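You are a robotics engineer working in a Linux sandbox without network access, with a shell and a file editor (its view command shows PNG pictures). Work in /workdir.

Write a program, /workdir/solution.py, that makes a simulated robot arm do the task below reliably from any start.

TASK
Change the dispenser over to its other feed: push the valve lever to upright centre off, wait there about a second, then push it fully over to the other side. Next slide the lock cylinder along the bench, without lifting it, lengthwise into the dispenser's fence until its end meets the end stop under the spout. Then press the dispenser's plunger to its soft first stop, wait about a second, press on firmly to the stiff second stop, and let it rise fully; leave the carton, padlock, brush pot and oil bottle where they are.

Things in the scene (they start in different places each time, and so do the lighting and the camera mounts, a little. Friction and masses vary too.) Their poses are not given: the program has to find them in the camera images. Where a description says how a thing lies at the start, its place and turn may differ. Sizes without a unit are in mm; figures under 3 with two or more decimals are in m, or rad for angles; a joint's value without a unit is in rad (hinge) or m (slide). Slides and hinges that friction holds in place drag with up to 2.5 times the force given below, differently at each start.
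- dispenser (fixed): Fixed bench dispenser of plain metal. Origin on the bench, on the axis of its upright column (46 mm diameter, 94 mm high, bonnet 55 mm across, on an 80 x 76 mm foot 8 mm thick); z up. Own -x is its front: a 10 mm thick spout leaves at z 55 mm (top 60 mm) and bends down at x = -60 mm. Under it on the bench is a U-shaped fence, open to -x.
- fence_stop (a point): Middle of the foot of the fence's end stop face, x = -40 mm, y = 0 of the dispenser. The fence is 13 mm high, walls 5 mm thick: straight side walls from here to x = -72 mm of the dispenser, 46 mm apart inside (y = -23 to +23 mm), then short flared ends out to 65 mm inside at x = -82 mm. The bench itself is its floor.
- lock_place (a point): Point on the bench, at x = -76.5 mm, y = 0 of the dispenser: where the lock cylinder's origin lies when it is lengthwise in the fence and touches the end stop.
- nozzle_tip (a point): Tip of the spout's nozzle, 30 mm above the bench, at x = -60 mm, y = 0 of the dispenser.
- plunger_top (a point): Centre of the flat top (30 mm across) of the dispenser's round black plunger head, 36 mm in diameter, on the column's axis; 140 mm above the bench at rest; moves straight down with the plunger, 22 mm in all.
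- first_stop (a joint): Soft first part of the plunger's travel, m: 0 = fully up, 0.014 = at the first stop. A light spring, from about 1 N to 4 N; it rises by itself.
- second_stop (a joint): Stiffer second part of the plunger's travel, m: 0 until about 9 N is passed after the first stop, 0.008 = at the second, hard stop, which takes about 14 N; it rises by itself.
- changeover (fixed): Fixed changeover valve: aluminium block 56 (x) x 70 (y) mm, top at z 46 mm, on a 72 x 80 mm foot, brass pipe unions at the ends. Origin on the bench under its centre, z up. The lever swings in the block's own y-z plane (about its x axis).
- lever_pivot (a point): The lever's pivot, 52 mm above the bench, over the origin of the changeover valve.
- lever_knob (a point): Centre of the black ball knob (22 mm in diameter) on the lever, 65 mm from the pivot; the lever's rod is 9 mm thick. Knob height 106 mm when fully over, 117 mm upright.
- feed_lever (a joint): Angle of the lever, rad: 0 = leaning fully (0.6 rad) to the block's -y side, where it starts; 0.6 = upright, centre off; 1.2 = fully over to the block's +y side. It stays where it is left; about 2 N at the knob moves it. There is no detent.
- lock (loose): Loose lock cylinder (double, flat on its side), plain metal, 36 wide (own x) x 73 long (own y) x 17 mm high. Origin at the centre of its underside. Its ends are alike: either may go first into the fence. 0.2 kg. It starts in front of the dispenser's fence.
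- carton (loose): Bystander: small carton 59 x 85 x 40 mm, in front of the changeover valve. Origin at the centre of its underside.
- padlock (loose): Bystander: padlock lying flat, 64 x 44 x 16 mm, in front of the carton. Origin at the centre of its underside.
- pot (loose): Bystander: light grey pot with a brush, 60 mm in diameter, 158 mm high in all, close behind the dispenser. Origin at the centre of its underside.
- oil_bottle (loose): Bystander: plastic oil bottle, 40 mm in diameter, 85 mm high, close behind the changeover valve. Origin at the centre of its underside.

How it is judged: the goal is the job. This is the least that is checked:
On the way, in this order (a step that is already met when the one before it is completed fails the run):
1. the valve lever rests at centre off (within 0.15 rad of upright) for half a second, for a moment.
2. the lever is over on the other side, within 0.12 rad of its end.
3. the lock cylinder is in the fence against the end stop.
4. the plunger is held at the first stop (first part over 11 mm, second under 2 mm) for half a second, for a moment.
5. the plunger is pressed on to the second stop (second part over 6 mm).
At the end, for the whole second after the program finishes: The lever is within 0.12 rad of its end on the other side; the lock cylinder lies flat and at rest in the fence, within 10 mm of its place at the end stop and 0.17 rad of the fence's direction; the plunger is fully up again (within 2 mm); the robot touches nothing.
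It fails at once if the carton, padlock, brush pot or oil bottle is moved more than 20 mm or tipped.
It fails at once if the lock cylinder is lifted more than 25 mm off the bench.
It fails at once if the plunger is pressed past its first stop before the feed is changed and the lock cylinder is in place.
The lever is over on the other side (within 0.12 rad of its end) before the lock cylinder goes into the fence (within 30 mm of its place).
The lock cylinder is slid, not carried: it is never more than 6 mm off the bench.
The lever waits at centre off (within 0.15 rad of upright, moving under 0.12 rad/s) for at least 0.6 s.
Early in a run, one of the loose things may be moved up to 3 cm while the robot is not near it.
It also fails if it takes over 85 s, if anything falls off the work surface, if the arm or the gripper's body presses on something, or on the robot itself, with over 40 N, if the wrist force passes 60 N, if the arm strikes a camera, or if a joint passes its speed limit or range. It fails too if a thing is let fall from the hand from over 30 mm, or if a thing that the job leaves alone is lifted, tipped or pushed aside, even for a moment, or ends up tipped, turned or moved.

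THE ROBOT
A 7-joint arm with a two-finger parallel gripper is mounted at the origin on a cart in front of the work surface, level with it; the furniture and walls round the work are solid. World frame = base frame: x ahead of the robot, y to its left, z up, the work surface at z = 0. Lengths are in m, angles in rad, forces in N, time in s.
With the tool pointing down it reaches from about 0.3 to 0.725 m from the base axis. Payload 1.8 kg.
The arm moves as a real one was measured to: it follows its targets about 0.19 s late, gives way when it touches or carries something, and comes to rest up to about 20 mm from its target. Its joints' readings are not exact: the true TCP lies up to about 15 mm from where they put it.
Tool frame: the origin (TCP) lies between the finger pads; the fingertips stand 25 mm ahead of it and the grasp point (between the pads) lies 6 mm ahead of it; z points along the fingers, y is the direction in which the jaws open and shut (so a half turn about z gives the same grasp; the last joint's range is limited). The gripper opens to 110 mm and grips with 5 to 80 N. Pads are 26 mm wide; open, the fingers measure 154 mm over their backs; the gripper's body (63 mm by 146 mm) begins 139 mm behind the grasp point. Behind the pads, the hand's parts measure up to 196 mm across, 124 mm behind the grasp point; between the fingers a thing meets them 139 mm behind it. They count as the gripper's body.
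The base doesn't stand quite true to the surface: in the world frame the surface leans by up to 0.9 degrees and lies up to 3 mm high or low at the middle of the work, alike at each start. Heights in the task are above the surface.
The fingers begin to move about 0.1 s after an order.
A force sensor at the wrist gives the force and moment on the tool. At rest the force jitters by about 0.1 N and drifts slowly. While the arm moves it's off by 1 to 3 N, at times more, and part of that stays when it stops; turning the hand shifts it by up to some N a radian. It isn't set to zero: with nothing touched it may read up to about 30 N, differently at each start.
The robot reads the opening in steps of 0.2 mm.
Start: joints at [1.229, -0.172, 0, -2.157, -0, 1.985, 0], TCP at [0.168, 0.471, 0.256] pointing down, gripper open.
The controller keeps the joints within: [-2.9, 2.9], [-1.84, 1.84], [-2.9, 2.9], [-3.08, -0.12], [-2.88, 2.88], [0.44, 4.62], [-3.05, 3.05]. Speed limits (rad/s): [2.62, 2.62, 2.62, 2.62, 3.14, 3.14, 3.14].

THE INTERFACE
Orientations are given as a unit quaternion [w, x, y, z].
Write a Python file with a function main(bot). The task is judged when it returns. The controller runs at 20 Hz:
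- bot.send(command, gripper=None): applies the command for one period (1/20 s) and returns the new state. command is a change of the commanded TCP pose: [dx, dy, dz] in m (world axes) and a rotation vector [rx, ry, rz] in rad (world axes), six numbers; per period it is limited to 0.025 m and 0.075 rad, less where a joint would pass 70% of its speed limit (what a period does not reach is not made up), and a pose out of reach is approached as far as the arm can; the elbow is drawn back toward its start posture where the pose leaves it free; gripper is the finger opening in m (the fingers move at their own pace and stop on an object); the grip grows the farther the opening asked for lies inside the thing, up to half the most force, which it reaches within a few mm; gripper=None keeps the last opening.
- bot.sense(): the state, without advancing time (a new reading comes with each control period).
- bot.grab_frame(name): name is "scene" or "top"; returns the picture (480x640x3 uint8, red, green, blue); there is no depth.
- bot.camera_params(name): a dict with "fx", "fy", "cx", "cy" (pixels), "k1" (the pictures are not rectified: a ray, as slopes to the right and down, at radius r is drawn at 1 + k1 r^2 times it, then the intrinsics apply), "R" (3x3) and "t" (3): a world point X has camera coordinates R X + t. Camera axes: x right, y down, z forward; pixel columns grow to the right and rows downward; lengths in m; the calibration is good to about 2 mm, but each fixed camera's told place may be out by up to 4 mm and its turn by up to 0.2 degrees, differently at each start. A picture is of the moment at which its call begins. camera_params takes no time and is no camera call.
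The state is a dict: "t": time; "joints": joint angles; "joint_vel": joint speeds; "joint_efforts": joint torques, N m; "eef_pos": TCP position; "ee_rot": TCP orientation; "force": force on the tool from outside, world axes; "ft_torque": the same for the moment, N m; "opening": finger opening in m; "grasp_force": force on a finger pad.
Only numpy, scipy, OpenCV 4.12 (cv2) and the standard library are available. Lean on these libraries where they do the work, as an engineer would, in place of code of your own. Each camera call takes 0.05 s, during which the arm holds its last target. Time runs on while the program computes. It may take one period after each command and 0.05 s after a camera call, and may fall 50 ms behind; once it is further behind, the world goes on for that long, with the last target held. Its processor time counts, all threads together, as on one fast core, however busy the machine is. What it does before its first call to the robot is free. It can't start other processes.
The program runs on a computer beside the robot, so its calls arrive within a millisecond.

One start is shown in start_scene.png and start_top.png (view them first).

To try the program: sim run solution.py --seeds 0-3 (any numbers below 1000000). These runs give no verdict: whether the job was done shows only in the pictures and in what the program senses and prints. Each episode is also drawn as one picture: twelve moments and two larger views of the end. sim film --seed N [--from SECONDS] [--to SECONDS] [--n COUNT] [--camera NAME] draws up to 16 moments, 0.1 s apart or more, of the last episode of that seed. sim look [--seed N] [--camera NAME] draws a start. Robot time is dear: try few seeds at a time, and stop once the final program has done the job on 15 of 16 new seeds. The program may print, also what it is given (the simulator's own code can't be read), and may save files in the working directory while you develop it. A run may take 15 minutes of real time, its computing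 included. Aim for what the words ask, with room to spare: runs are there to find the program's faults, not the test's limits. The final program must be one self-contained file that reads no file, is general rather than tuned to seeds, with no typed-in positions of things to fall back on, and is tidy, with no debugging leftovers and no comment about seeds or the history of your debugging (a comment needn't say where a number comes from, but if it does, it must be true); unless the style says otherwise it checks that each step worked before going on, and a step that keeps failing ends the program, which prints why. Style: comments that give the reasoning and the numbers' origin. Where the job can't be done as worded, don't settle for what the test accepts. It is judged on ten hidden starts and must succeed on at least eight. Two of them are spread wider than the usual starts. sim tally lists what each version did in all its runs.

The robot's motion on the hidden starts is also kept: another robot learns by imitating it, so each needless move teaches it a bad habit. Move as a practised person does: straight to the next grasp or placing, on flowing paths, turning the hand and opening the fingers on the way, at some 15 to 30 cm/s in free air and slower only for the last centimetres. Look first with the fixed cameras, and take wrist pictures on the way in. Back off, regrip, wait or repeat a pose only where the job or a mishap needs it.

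View /workdir/start_scene.png

View /workdir/start_top.png

```bash
cd /workdir; ls -la; sim --help; nproc; python3 -c "import cv2, scipy, numpy; print(cv2.__version__, scipy.__version__, numpy.__version__)"; python3 -c "import matplotlib"
```

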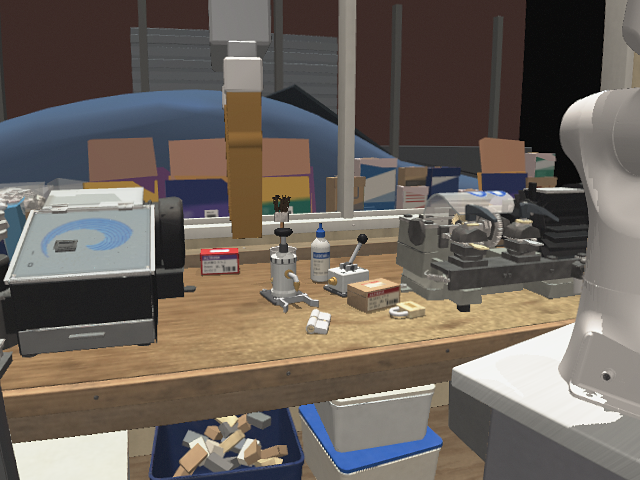

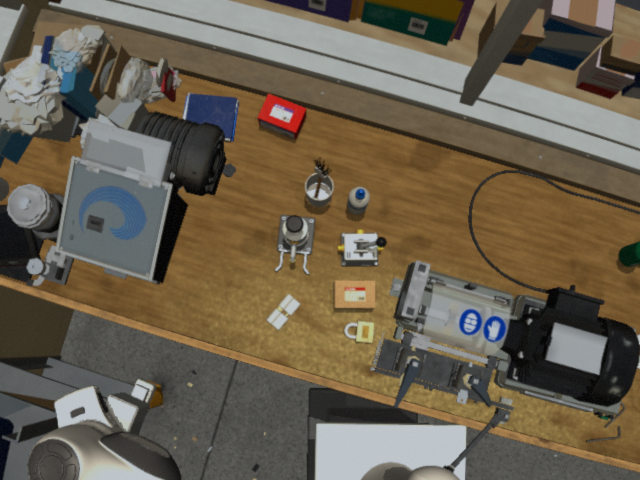

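```text
total 872
drwxr-xr-x  3 agent agent   4096 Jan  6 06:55 .
drwxr-xr-x 23 root  root    4096 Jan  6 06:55 ..
drwxr-xr-x  2 agent agent   4096 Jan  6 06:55 pics
-rw-r--r--  1 agent agent 404826 Jan  1  1970 start_scene.png
-rw-r--r--  1 agent agent 473811 Jan  1  1970 start_top.png
usage: sim [-h] {run,look,film,tally} ...

positional arguments:
  {run,look,film,tally}

options:
  -h, --help            show this help message and exit
4
4.12.0 1.16.1 2.3.5
Traceback (most recent call last):
  File "<string>", line 1, in <module>
    import matplotlib
ModuleNotFoundError: No module named 'matplotlib'
```

```bash
cd /workdir; sim run --help; sim look --help; sim film --help; sim tally --help; ls pics
cat > probe.py <<'E'
import numpy as np, cv2, pickle, os, time
def main(bot):
    s=bot.sense(); print(s)
    d={}
    for n in ("scene","top"):
        d[n]=(bot.camera_params(n),[bot.grab_frame(n) for _ in range(3)]); print(n,d[n][0])
    d['s']=s
    os.makedirs('data',exist_ok=True)
    k=len(os.listdir('data'))
    pickle.dump(d,open('data/%d_%d.pkl'%(k,int(time.time()*1000)%100000),'wb'))
    print([a for a in dir(bot) if not a.startswith('_')])
E
time sim run probe.py --seeds 0-0; ls data pics
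```

```text
usage: sim run [-h] [--seeds SEEDS] [--film] program

positional arguments:
  program

options:
  -h, --help     show this help message and exit
  --seeds SEEDS
  --film
usage: sim look [-h] [--seed SEED] [--camera CAMERA]

options:
  -h, --help       show this help message and exit
  --seed SEED
  --camera CAMERA
usage: sim film [-h] [--seed SEED] [--from START] [--to STOP] [--n N]
                [--camera CAMERA]

options:
  -h, --help       show this help message and exit
  --seed SEED
  --from START
  --to STOP
  --n N
  --camera CAMERA
usage: sim tally [-h] [program]

positional arguments:
  program

options:
  -h, --help  show this help message and exit
seed 0: ran (1.6 s)
  peaks (forces smoothed over 0.04 s; joint_speed as a share of its limit): {'wrist_N': 0.05, 'joint_speed': 0.0}
  printed:
    {'t': 0.0, 'joints': array([ 1.22897787e+00, -1.71502192e-01, -1.93473308e-06, -2.15940275e+00,
           -1.27122954e-07,  1.98535150e+00,  1.56315827e-05]), 'joint_vel': array([-9.07248279e-04,  4.14442783e-05, -6.98437354e-04,  3.11240561e-04,
            8.66032943e-05,  1.55083839e-03,  1.56369022e-04]), 'joint_efforts': array([  0.25174059, -26.98134313,   0.11988902,  25.51723584,
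             0.78435282,   2.72414233,   0.09714061]), 'eef_pos': array([0.1672782 , 0.47016473, 0.25478344]), 'ee_rot': array([ 7.34737152e-04,  8.17072581e-01,  5.76533410e-01, -1.04143252e-03]), 'force': array([  7.09482113,  13.8966782 , -23.29354837]), 'ft_torque': array([ 0.34503423, -0.4455373 , -0.16322306]), 'grasp_force': 0.0, 'opening': 0.110442}
    scene {'fx': 489.0387976161563, 'fy': 489.0387976161563, 'cx': 316.5935436031973, 'cy': 241.43326451224556, 'k1': -0.09775122646198944, 'R': array([[-0.53901773, -0.84199113, -0.02260122],
           [-0.15206457,  0.12366915, -0.98060303],
           [ 0.82845413, -0.52512558, -0.19469688]]), 't': array([0.39394312, 0.15712646, 0.60871086])}
    top {'fx': 655.4183305522147, 'fy': 655.4183305522147, 'cx': 317.9120910844646, 'cy': 248.29186496442867, 'k1': -0.1589726011653628, 'R': array([[ 0.00399111, -0.99991367,  0.01251898],
           [-0.98692403, -0.00595595, -0.16107605],
           [ 0.16113671, -0.01171241, -0.98686259]]), 't': array([0.18109716, 0.53090722, 1.33883228])}
    ['Unreachable', 'camera_params', 'grab_frame', 'send', 'sense']
1 run
data:
0_13899.pkl

pics:

real	0m33.329s
user	0m0.029s
sys	0m0.009s
```

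```bash
cd /workdir; time sim look --seed 1 --camera top; sim look --seed 1;  ls -la . pics; sim look --seed 1 --camera foo; sim tally
```

```text
picture: /workdir/pics/look_1.png
picture: /workdir/pics/look_2.png
.:
total 880
drwxr-xr-x  4 agent agent   4096 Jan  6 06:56 .
drwxr-xr-x 23 root  root    4096 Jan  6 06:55 ..
drwxr-xr-x  2 agent agent   4096 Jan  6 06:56 data
drwxr-xr-x  2 agent agent   4096 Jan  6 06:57 pics
-rw-r--r--  1 agent agent    435 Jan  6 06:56 probe.py
-rw-r--r--  1 agent agent 404826 Jan  1  1970 start_scene.png
-rw-r--r--  1 agent agent 473811 Jan  1  1970 start_top.png

pics:
total 860
drwxr-xr-x 2 agent agent   4096 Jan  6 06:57 .
drwxr-xr-x 4 agent agent   4096 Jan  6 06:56 ..
-rw-r--r-- 1 agent agent 468305 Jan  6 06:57 look_1.png
-rw-r--r-- 1 agent agent 399326 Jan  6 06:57 look_2.png
version 1, probe.py: 1 runs, on seeds 0; peak wrist force 0 N, highest fall 0 mm, largest shift of a thing to be left alone 0 mm
The program as it stands hasn't run.

real	0m11.413s
user	0m0.049s
sys	0m0.009s
refused: cameras: scene, top
```

```bash
cd /workdir; sed -i '/print(\[a/d; s/; print(s)//; s/; print(n,d\[n\]\[0\])//' probe.py; sed -i "s/    pickle.dump(d,open(\(.*\),'wb'))/    fn=\1; print(fn); pickle.dump(d,open(fn,'wb'))/" probe.py; cat probe.py; time sim run probe.py --seeds 1-15 | grep -v peaks; ls data
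```

```text
import numpy as np, cv2, pickle, os, time
def main(bot):
    s=bot.sense()
    d={}
    for n in ("scene","top"):
        d[n]=(bot.camera_params(n),[bot.grab_frame(n) for _ in range(3)])
    d['s']=s
    os.makedirs('data',exist_ok=True)
    k=len(os.listdir('data'))
    fn='data/%d_%d.pkl'%(k,int(time.time()*1000)%100000); print(fn); pickle.dump(d,open(fn,'wb'))
seed 1: ran (1.6 s)
  printed:
    data/1_81155.pkl
seed 2: ran (1.72 s, 0.12 s of it while the program computed)
  printed:
    data/3_87734.pkl
seed 3: ran (1.6 s)
  printed:
    data/2_86683.pkl
seed 4: ran (1.72 s, 0.12 s of it while the program computed)
  printed:
    data/4_88310.pkl
seed 5: ran (1.7 s, 0.1 s of it while the program computed)
  printed:
    data/5_98947.pkl
seed 6: ran (1.82 s, 0.22 s of it while the program computed)
  printed:
    data/7_19714.pkl
seed 7: ran (1.87 s, 0.27 s of it while the program computed)
  printed:
    data/8_20705.pkl
seed 8: ran (1.86 s, 0.26 s of it while the program computed)
  printed:
    data/6_19002.pkl
seed 9: ran (1.6 s)
  printed:
    data/9_32478.pkl
seed 10: ran (1.6 s)
  printed:
    data/11_44431.pkl
seed 11: ran (1.6 s)
  printed:
    data/12_45261.pkl
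seed 12: ran (1.8 s, 0.2 s of it while the program computed)
  printed:
    data/10_44233.pkl
seed 13: ran (1.6 s)
  printed:
    data/13_55726.pkl
seed 14: ran (1.76 s, 0.16 s of it while the program computed)
  printed:
    data/14_56780.pkl
seed 15: ran (1.7 s, 0.1 s of it while the program computed)
  printed:
    data/15_59295.pkl
15 run
0_13899.pkl
10_44233.pkl
11_44431.pkl
12_45261.pkl
13_55726.pkl
14_56780.pkl
15_59295.pkl
1_81155.pkl
2_86683.pkl
3_87734.pkl
4_88310.pkl
5_98947.pkl
6_19002.pkl
7_19714.pkl
8_20705.pkl
9_32478.pkl

real	2m1.440s
user	0m0.028s
sys	0m0.012s
```

```bash
cd /workdir/data; mkdir ../d; for p in 0:0 1:1 2:3 3:2 4:4 5:5 6:7 7:8 8:6 9:9 10:11 11:12 12:10 13:13 14:14 15:15; do cp ${p#*:}_*.pkl ../d/${p%:*}.pkl; done; cd ..; cat > u.py <<'E'
import numpy as np, cv2, pickle
def load(i): return pickle.load(open('d/%d.pkl'%i,'rb'))
def proj(c,X):
    P=np.asarray(X,float)@c['R'].T+c['t']; u=P[...,:2]/P[...,2:]; u=u*(1+c['k1']*(u**2).sum(-1,keepdims=True))
    return u*[c['fx'],c['fy']]+[c['cx'],c['cy']]
def save(n,im): cv2.imwrite(n,np.ascontiguousarray(im[...,::-1]))
E
python3 -c "
from u import *
T=[];S=[]
for i in range(16):
    d=load(i)
    for n in('top','scene'):
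        c=d[n][0]; print(i,n,(-c['R'].T@c['t']).round(3),round(c['fx']),round(c['k1'],3),end=' | ')
    print(np.std(d['top'][1][0].astype(float)-d['top'][1][1]))
    T.append(cv2.resize(d['top'][1][0][140:380,220:460],None,fx=2,fy=2,interpolation=cv2.INTER_CUBIC))
    S.append(cv2.resize(d['scene'][1][0][180:360,210:450],None,fx=2,fy=2,interpolation=cv2.INTER_CUBIC))
save('t.png',np.vstack([np.hstack(T[k*4:k*4+4]) for k in range(4)]))
save('s.png',np.vstack([np.hstack(S[k*4:k*4+4]) for k in range(4)]))
d=load(0)
save('z.png',np.hstack([cv2.resize(np.mean(d['top'][1],0).astype('u1')[150:350,250:410],None,fx=5,fy=5,interpolation=cv2.INTER_CUBIC),cv2.resize(np.mean(d['scene'][1],0).astype('u1')[170:370,240:440],None,fx=5,fy=5,interpolation=cv2.INTER_CUBIC)]))
"
```

View /workdir/t.png

View /workdir/s.png

View /workdir/z.png

```text
0 top [0.308 0.2   1.404] 655 -0.159 | 0 scene [-0.268  0.632  0.281] 489 -0.098 | 1.6920422655883411
1 top [0.31  0.188 1.402] 655 -0.159 | 1 scene [-0.253  0.65   0.286] 489 -0.098 | 1.7249426248028017
2 top [0.294 0.182 1.428] 655 -0.159 | 2 scene [-0.272  0.63   0.292] 489 -0.098 | 1.7347346343967494
3 top [0.31  0.182 1.424] 655 -0.159 | 3 scene [-0.263  0.641  0.296] 489 -0.098 | 1.7036026126625343
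4 top [0.312 0.187 1.399] 655 -0.159 | 4 scene [-0.257  0.653  0.306] 489 -0.098 | 1.7379365062442433
5 top [0.285 0.188 1.428] 655 -0.159 | 5 scene [-0.262  0.658  0.283] 489 -0.098 | 1.7972864687660102
6 top [0.294 0.169 1.428] 655 -0.159 | 6 scene [-0.251  0.658  0.307] 489 -0.098 | 1.745554597221536
7 top [0.312 0.198 1.398] 655 -0.159 | 7 scene [-0.281  0.637  0.28 ] 489 -0.098 | 1.8325139973534257
8 top [0.284 0.195 1.418] 655 -0.159 | 8 scene [-0.284  0.65   0.303] 489 -0.098 | 1.7564247768200025
9 top [0.282 0.182 1.424] 655 -0.159 | 9 scene [-0.27   0.663  0.283] 489 -0.098 | 1.7603968673013985
10 top [0.298 0.185 1.432] 655 -0.159 | 10 scene [-0.281  0.651  0.281] 489 -0.098 | 1.616030350961336
11 top [0.287 0.186 1.399] 655 -0.159 | 11 scene [-0.281  0.655  0.304] 489 -0.098 | 1.7779407432219314
12 top [0.291 0.18  1.431] 655 -0.159 | 12 scene [-0.252  0.646  0.299] 489 -0.098 | 1.7303305743149264
13 top [0.309 0.173 1.407] 655 -0.159 | 13 scene [-0.263  0.648  0.285] 489 -0.098 | 1.608754132772947
14 top [0.285 0.181 1.399] 655 -0.159 | 14 scene [-0.262  0.646  0.281] 489 -0.098 | 1.683930666283717
15 top [0.288 0.172 1.397] 655 -0.159 | 15 scene [-0.286  0.645  0.28 ] 489 -0.098 | 1.6266303833314313
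```

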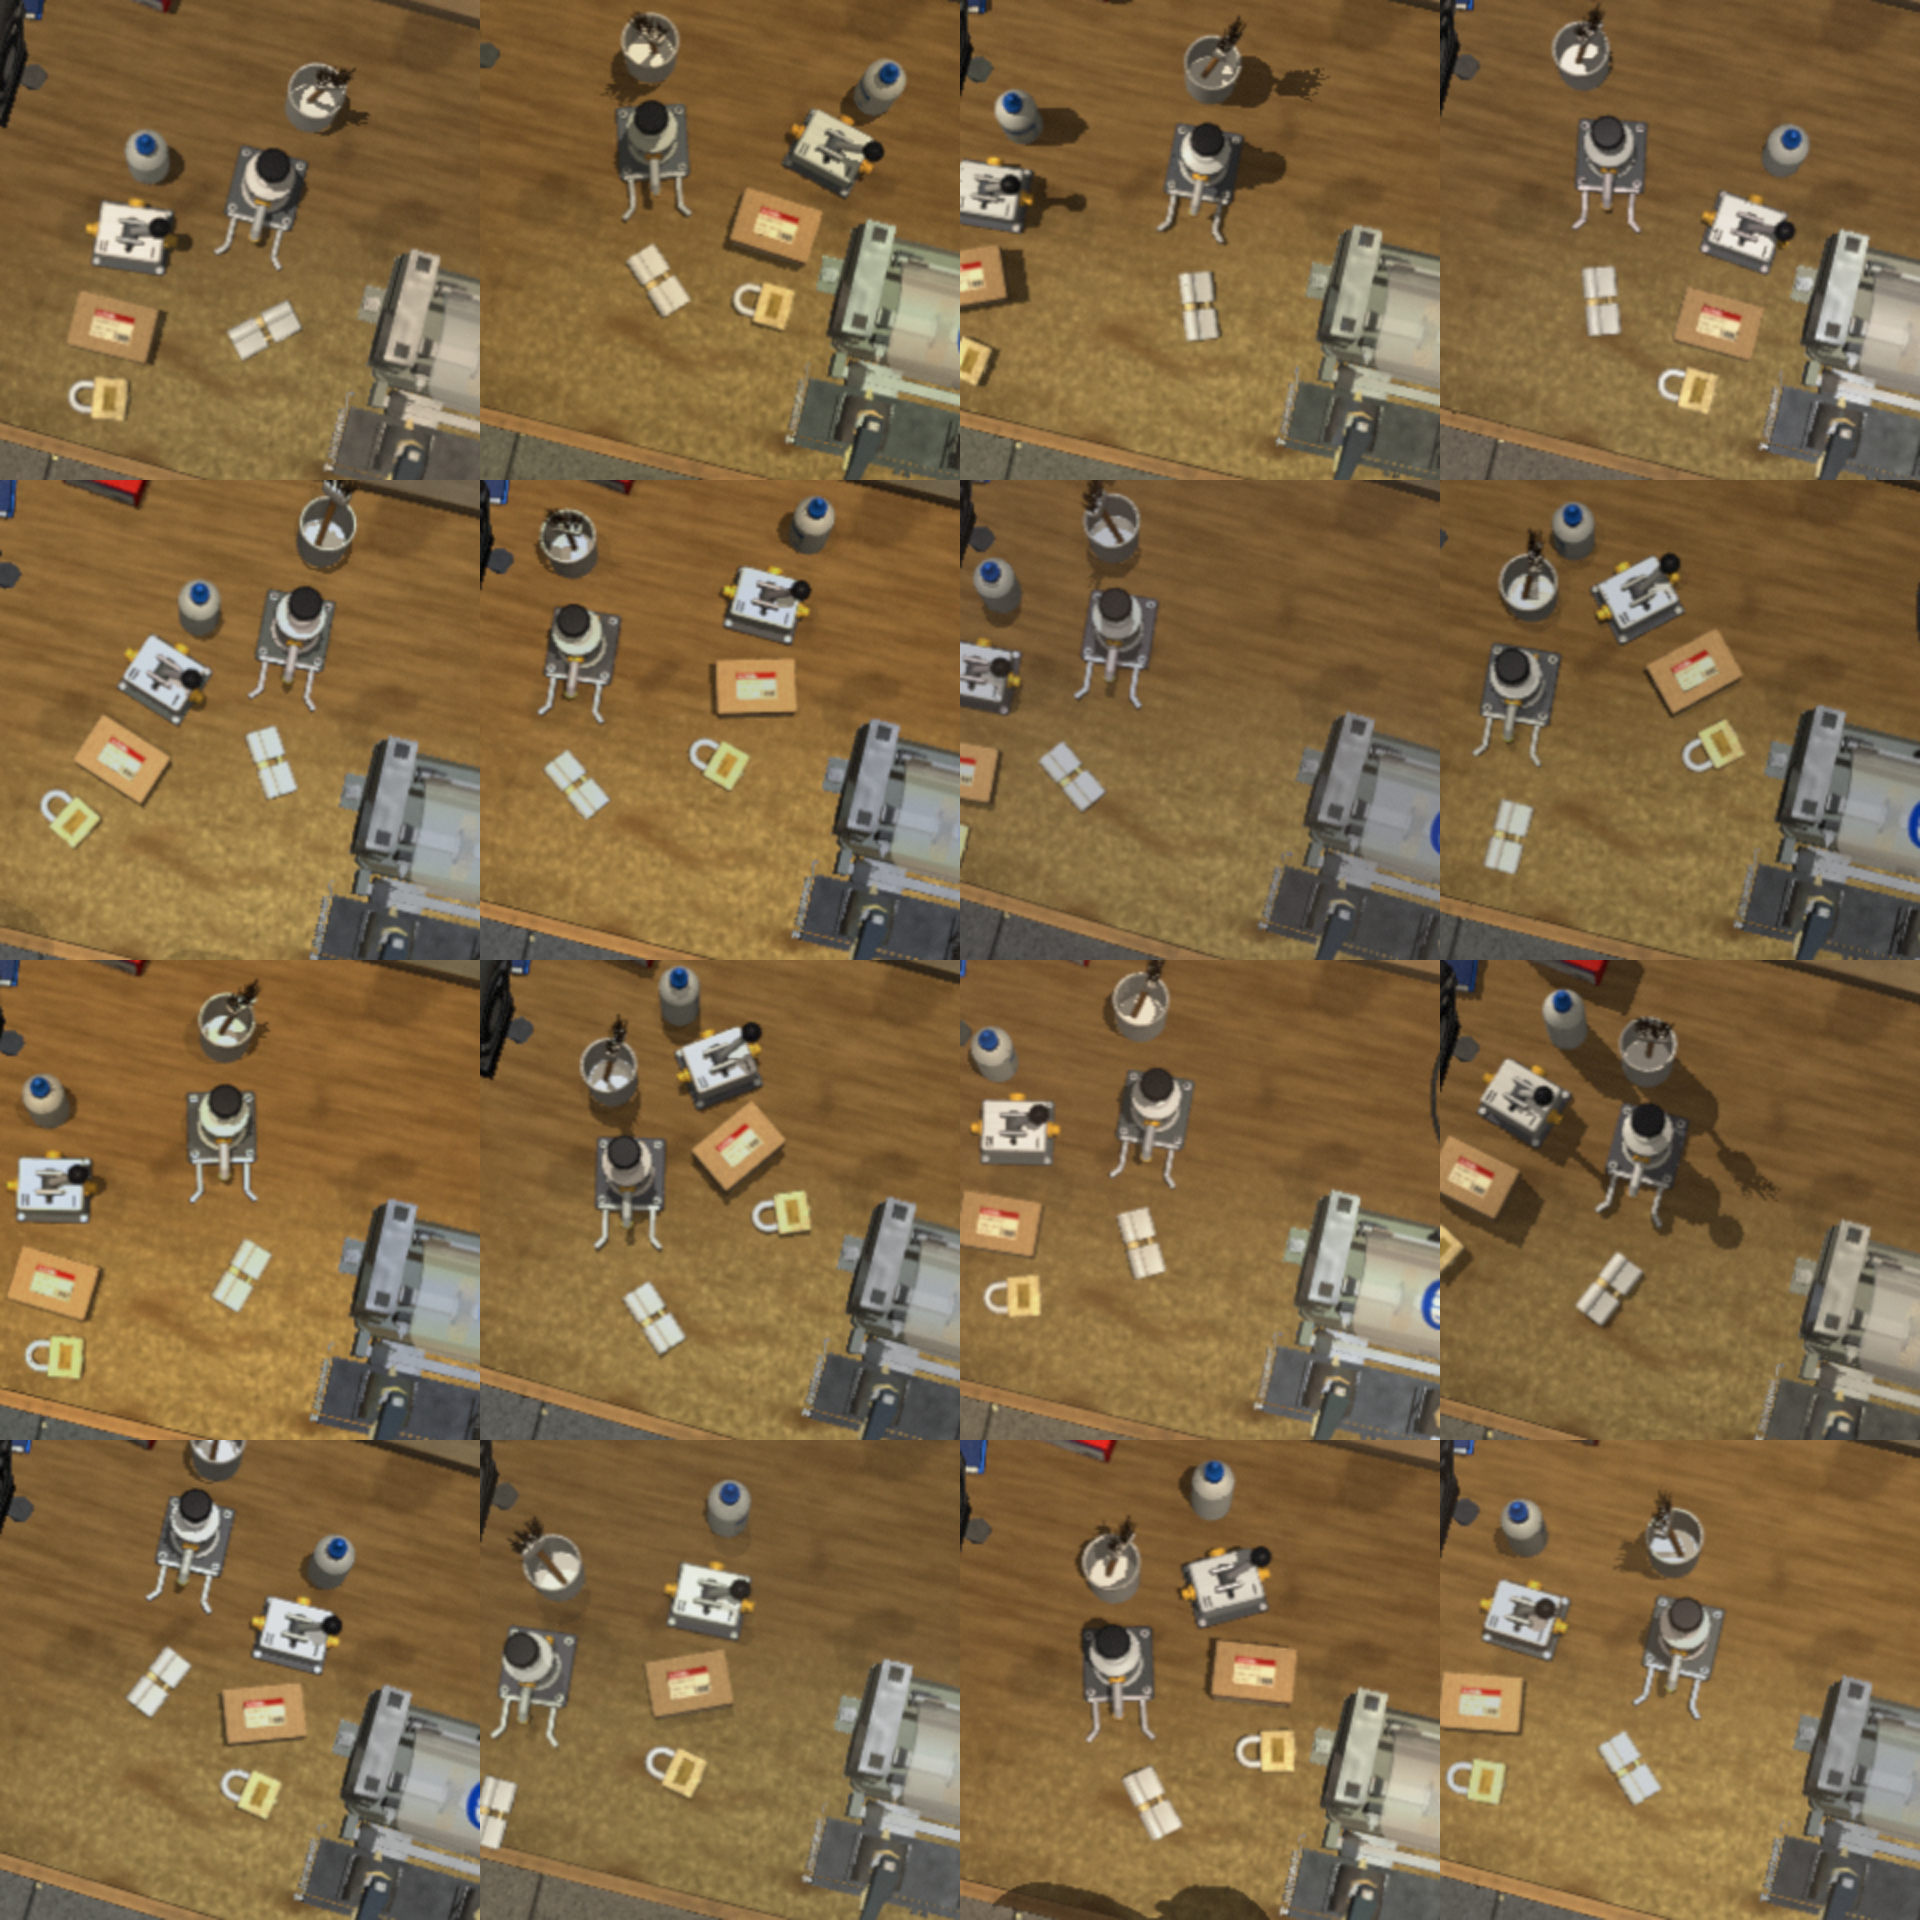

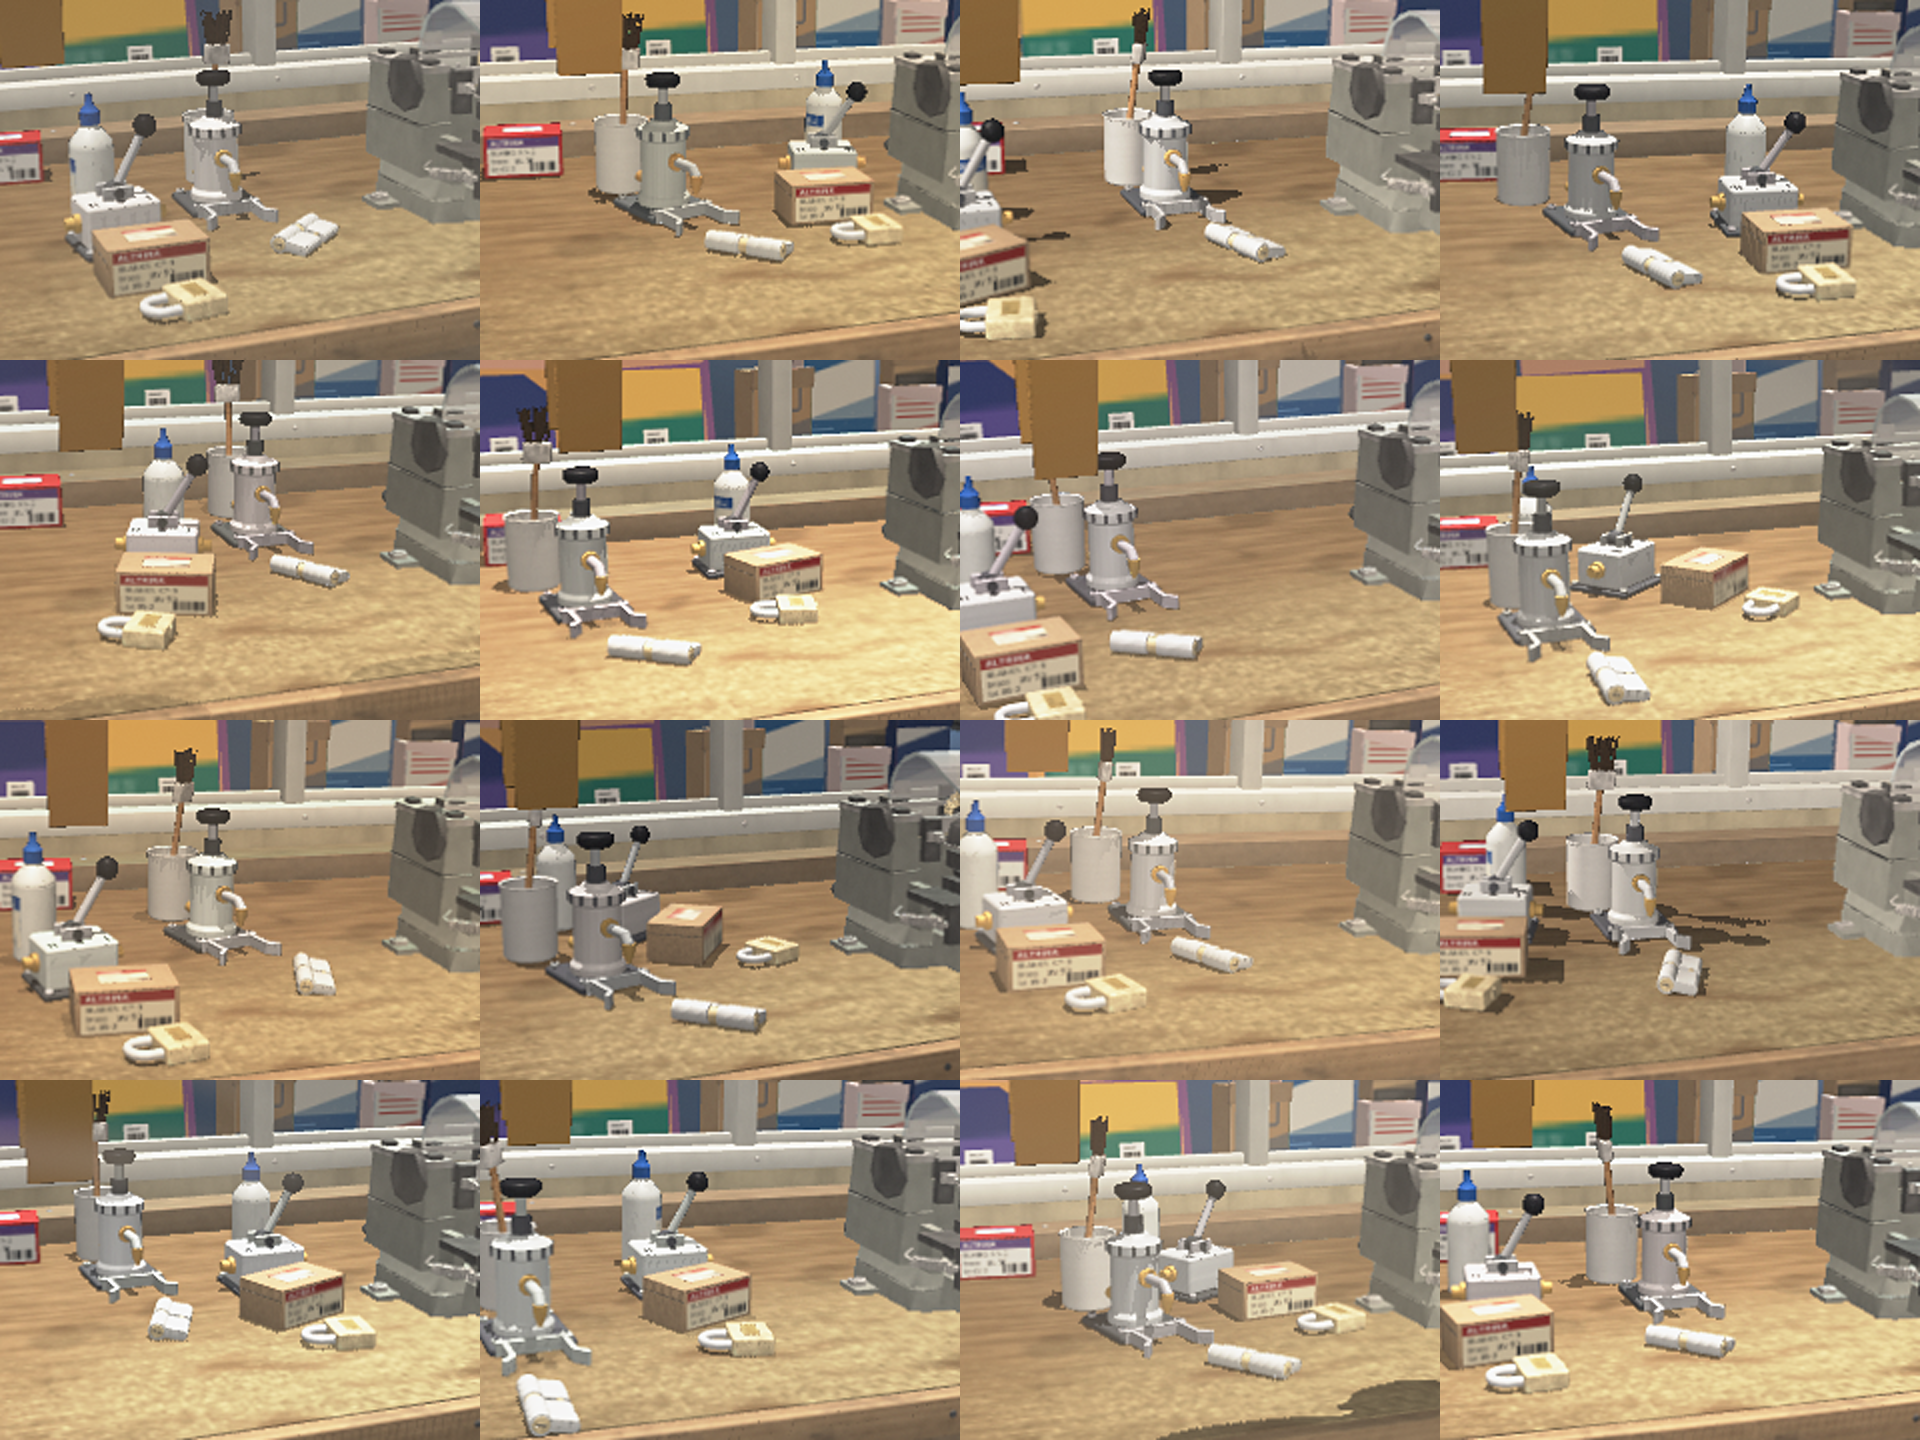

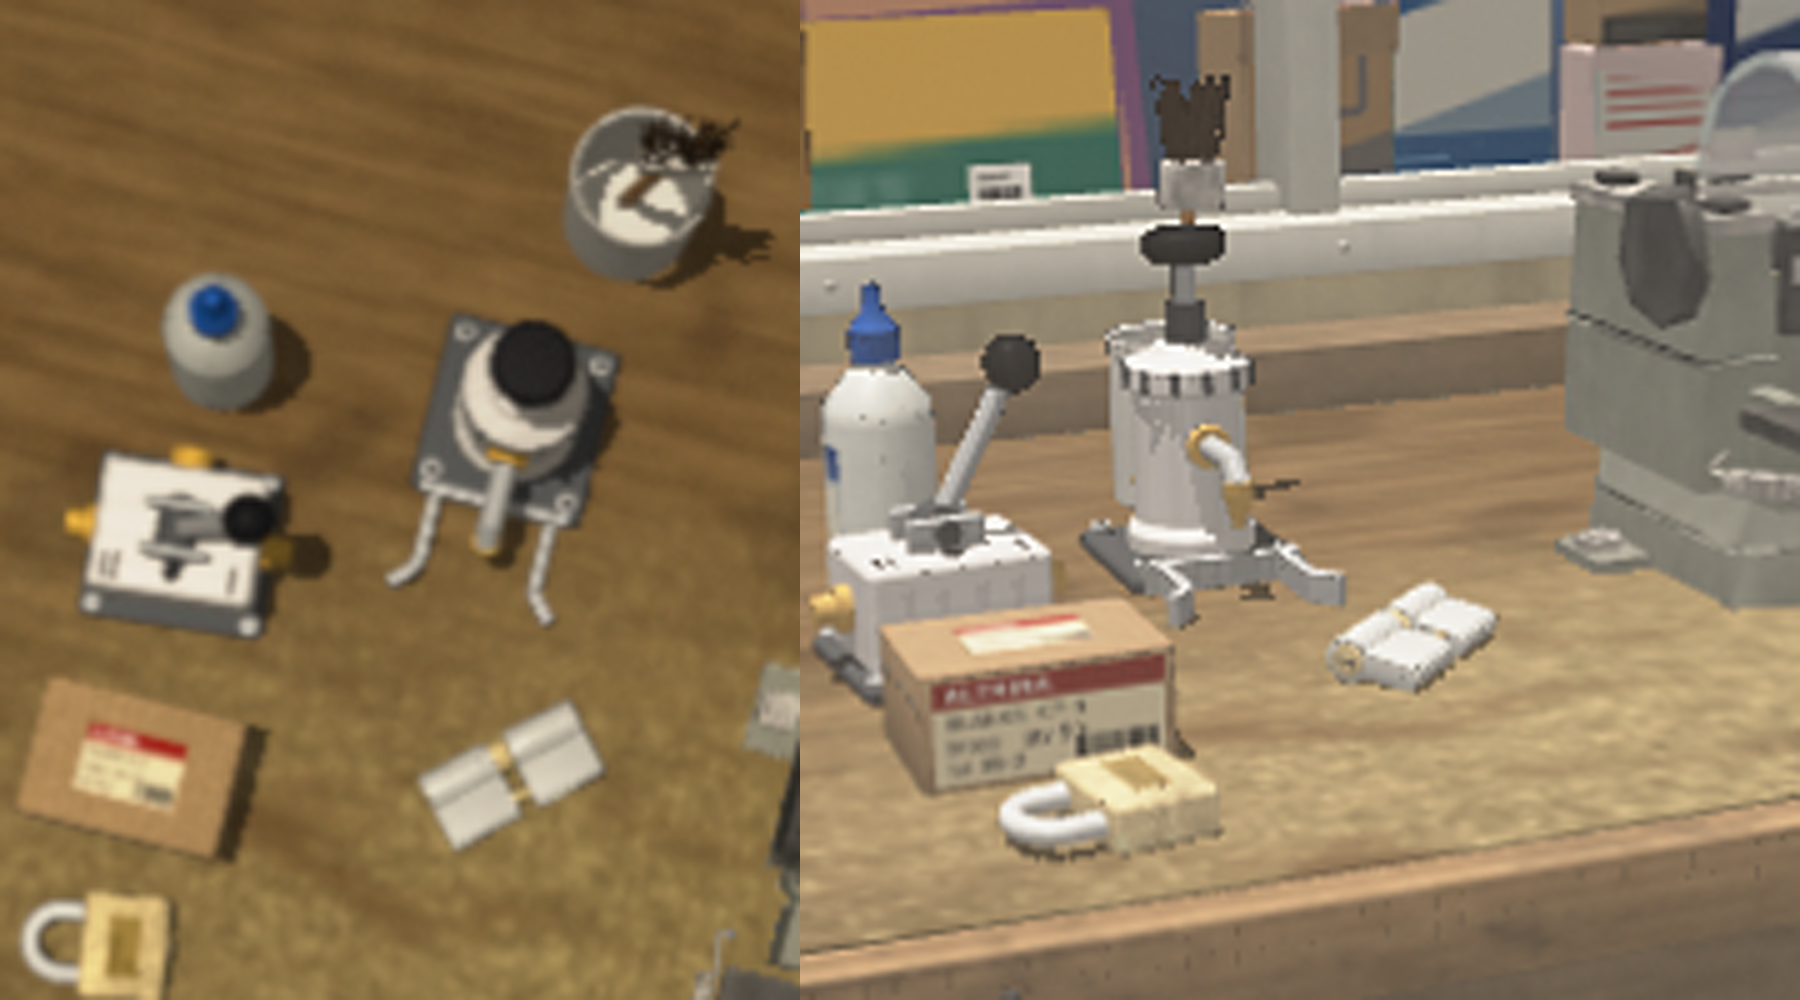

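```bash
cd /workdir; cat > probe2.py <<'E'
import numpy as np, cv2, pickle, os, time
from scipy.spatial.transform import Rotation as Ro
def main(bot):
    s=bot.sense(); log=[]; pics=[]
    cams={n:bot.camera_params(n) for n in("scene","top")}
    p=s['eef_pos'].copy(); q=s['ee_rot']; R=Ro.from_quat(q,scalar_first=True)
    def snap():
        for n in cams:
            s=bot.sense(); pics.append((n,s,bot.grab_frame(n)))
    def go(P,yaw,T,g=None,tilt=0,wait=20):
        nonlocal p,R
        R1=Ro.from_euler('y',-tilt)*Ro.from_euler('z',yaw)*Ro.from_euler('x',np.pi); rv=(R1*R.inv()).as_rotvec(); d=np.array(P)-p
        n=int(T*20); u=np.linspace(0,1,n+1); u=u**3*(10-15*u+6*u*u)
        for k in np.r_[np.diff(u),np.zeros(wait)]:
            s=bot.send(np.r_[d*k,rv*k],g); p=p+d*k; R=Ro.from_rotvec(rv*k)*R; log.append((s,p.copy(),R.as_quat(scalar_first=True)))
        snap()
    snap()
    go([0.40,0.36,0.2],0.6,1.6)
    go([0.45,0.25,0.21],0,1.2,0.0)
    go([0.55,0.05,0.21],0,1.6,0.0)
    go([0.55,0.09,0.21],0,1.2,0.0)
    go([0.42,0.15,0.12],-0.55,1.4,0.07)
    go([0.42,0.15,0.10],1.0,1.6,0.07)
    go([0.42,0.15,0.11],1.0,0.8,0.0)
    go([0.5,0.15,0.22],0,1.5,0.0,tilt=0.45)
    pickle.dump((cams,log,pics),open('p2_%d.pkl'%(time.time()%1000),'wb'))
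E
sim run probe2.py --seeds 3-3; ls p2*
```

```text
seed 3: ran (21.1 s)
  peaks (forces smoothed over 0.04 s; joint_speed as a share of its limit): {'wrist_N': 1.21, 'joint_speed': 0.48}
seed 3 drawn, picture: /workdir/pics/film_17_3.png
1 run
p2_913.pkl
```

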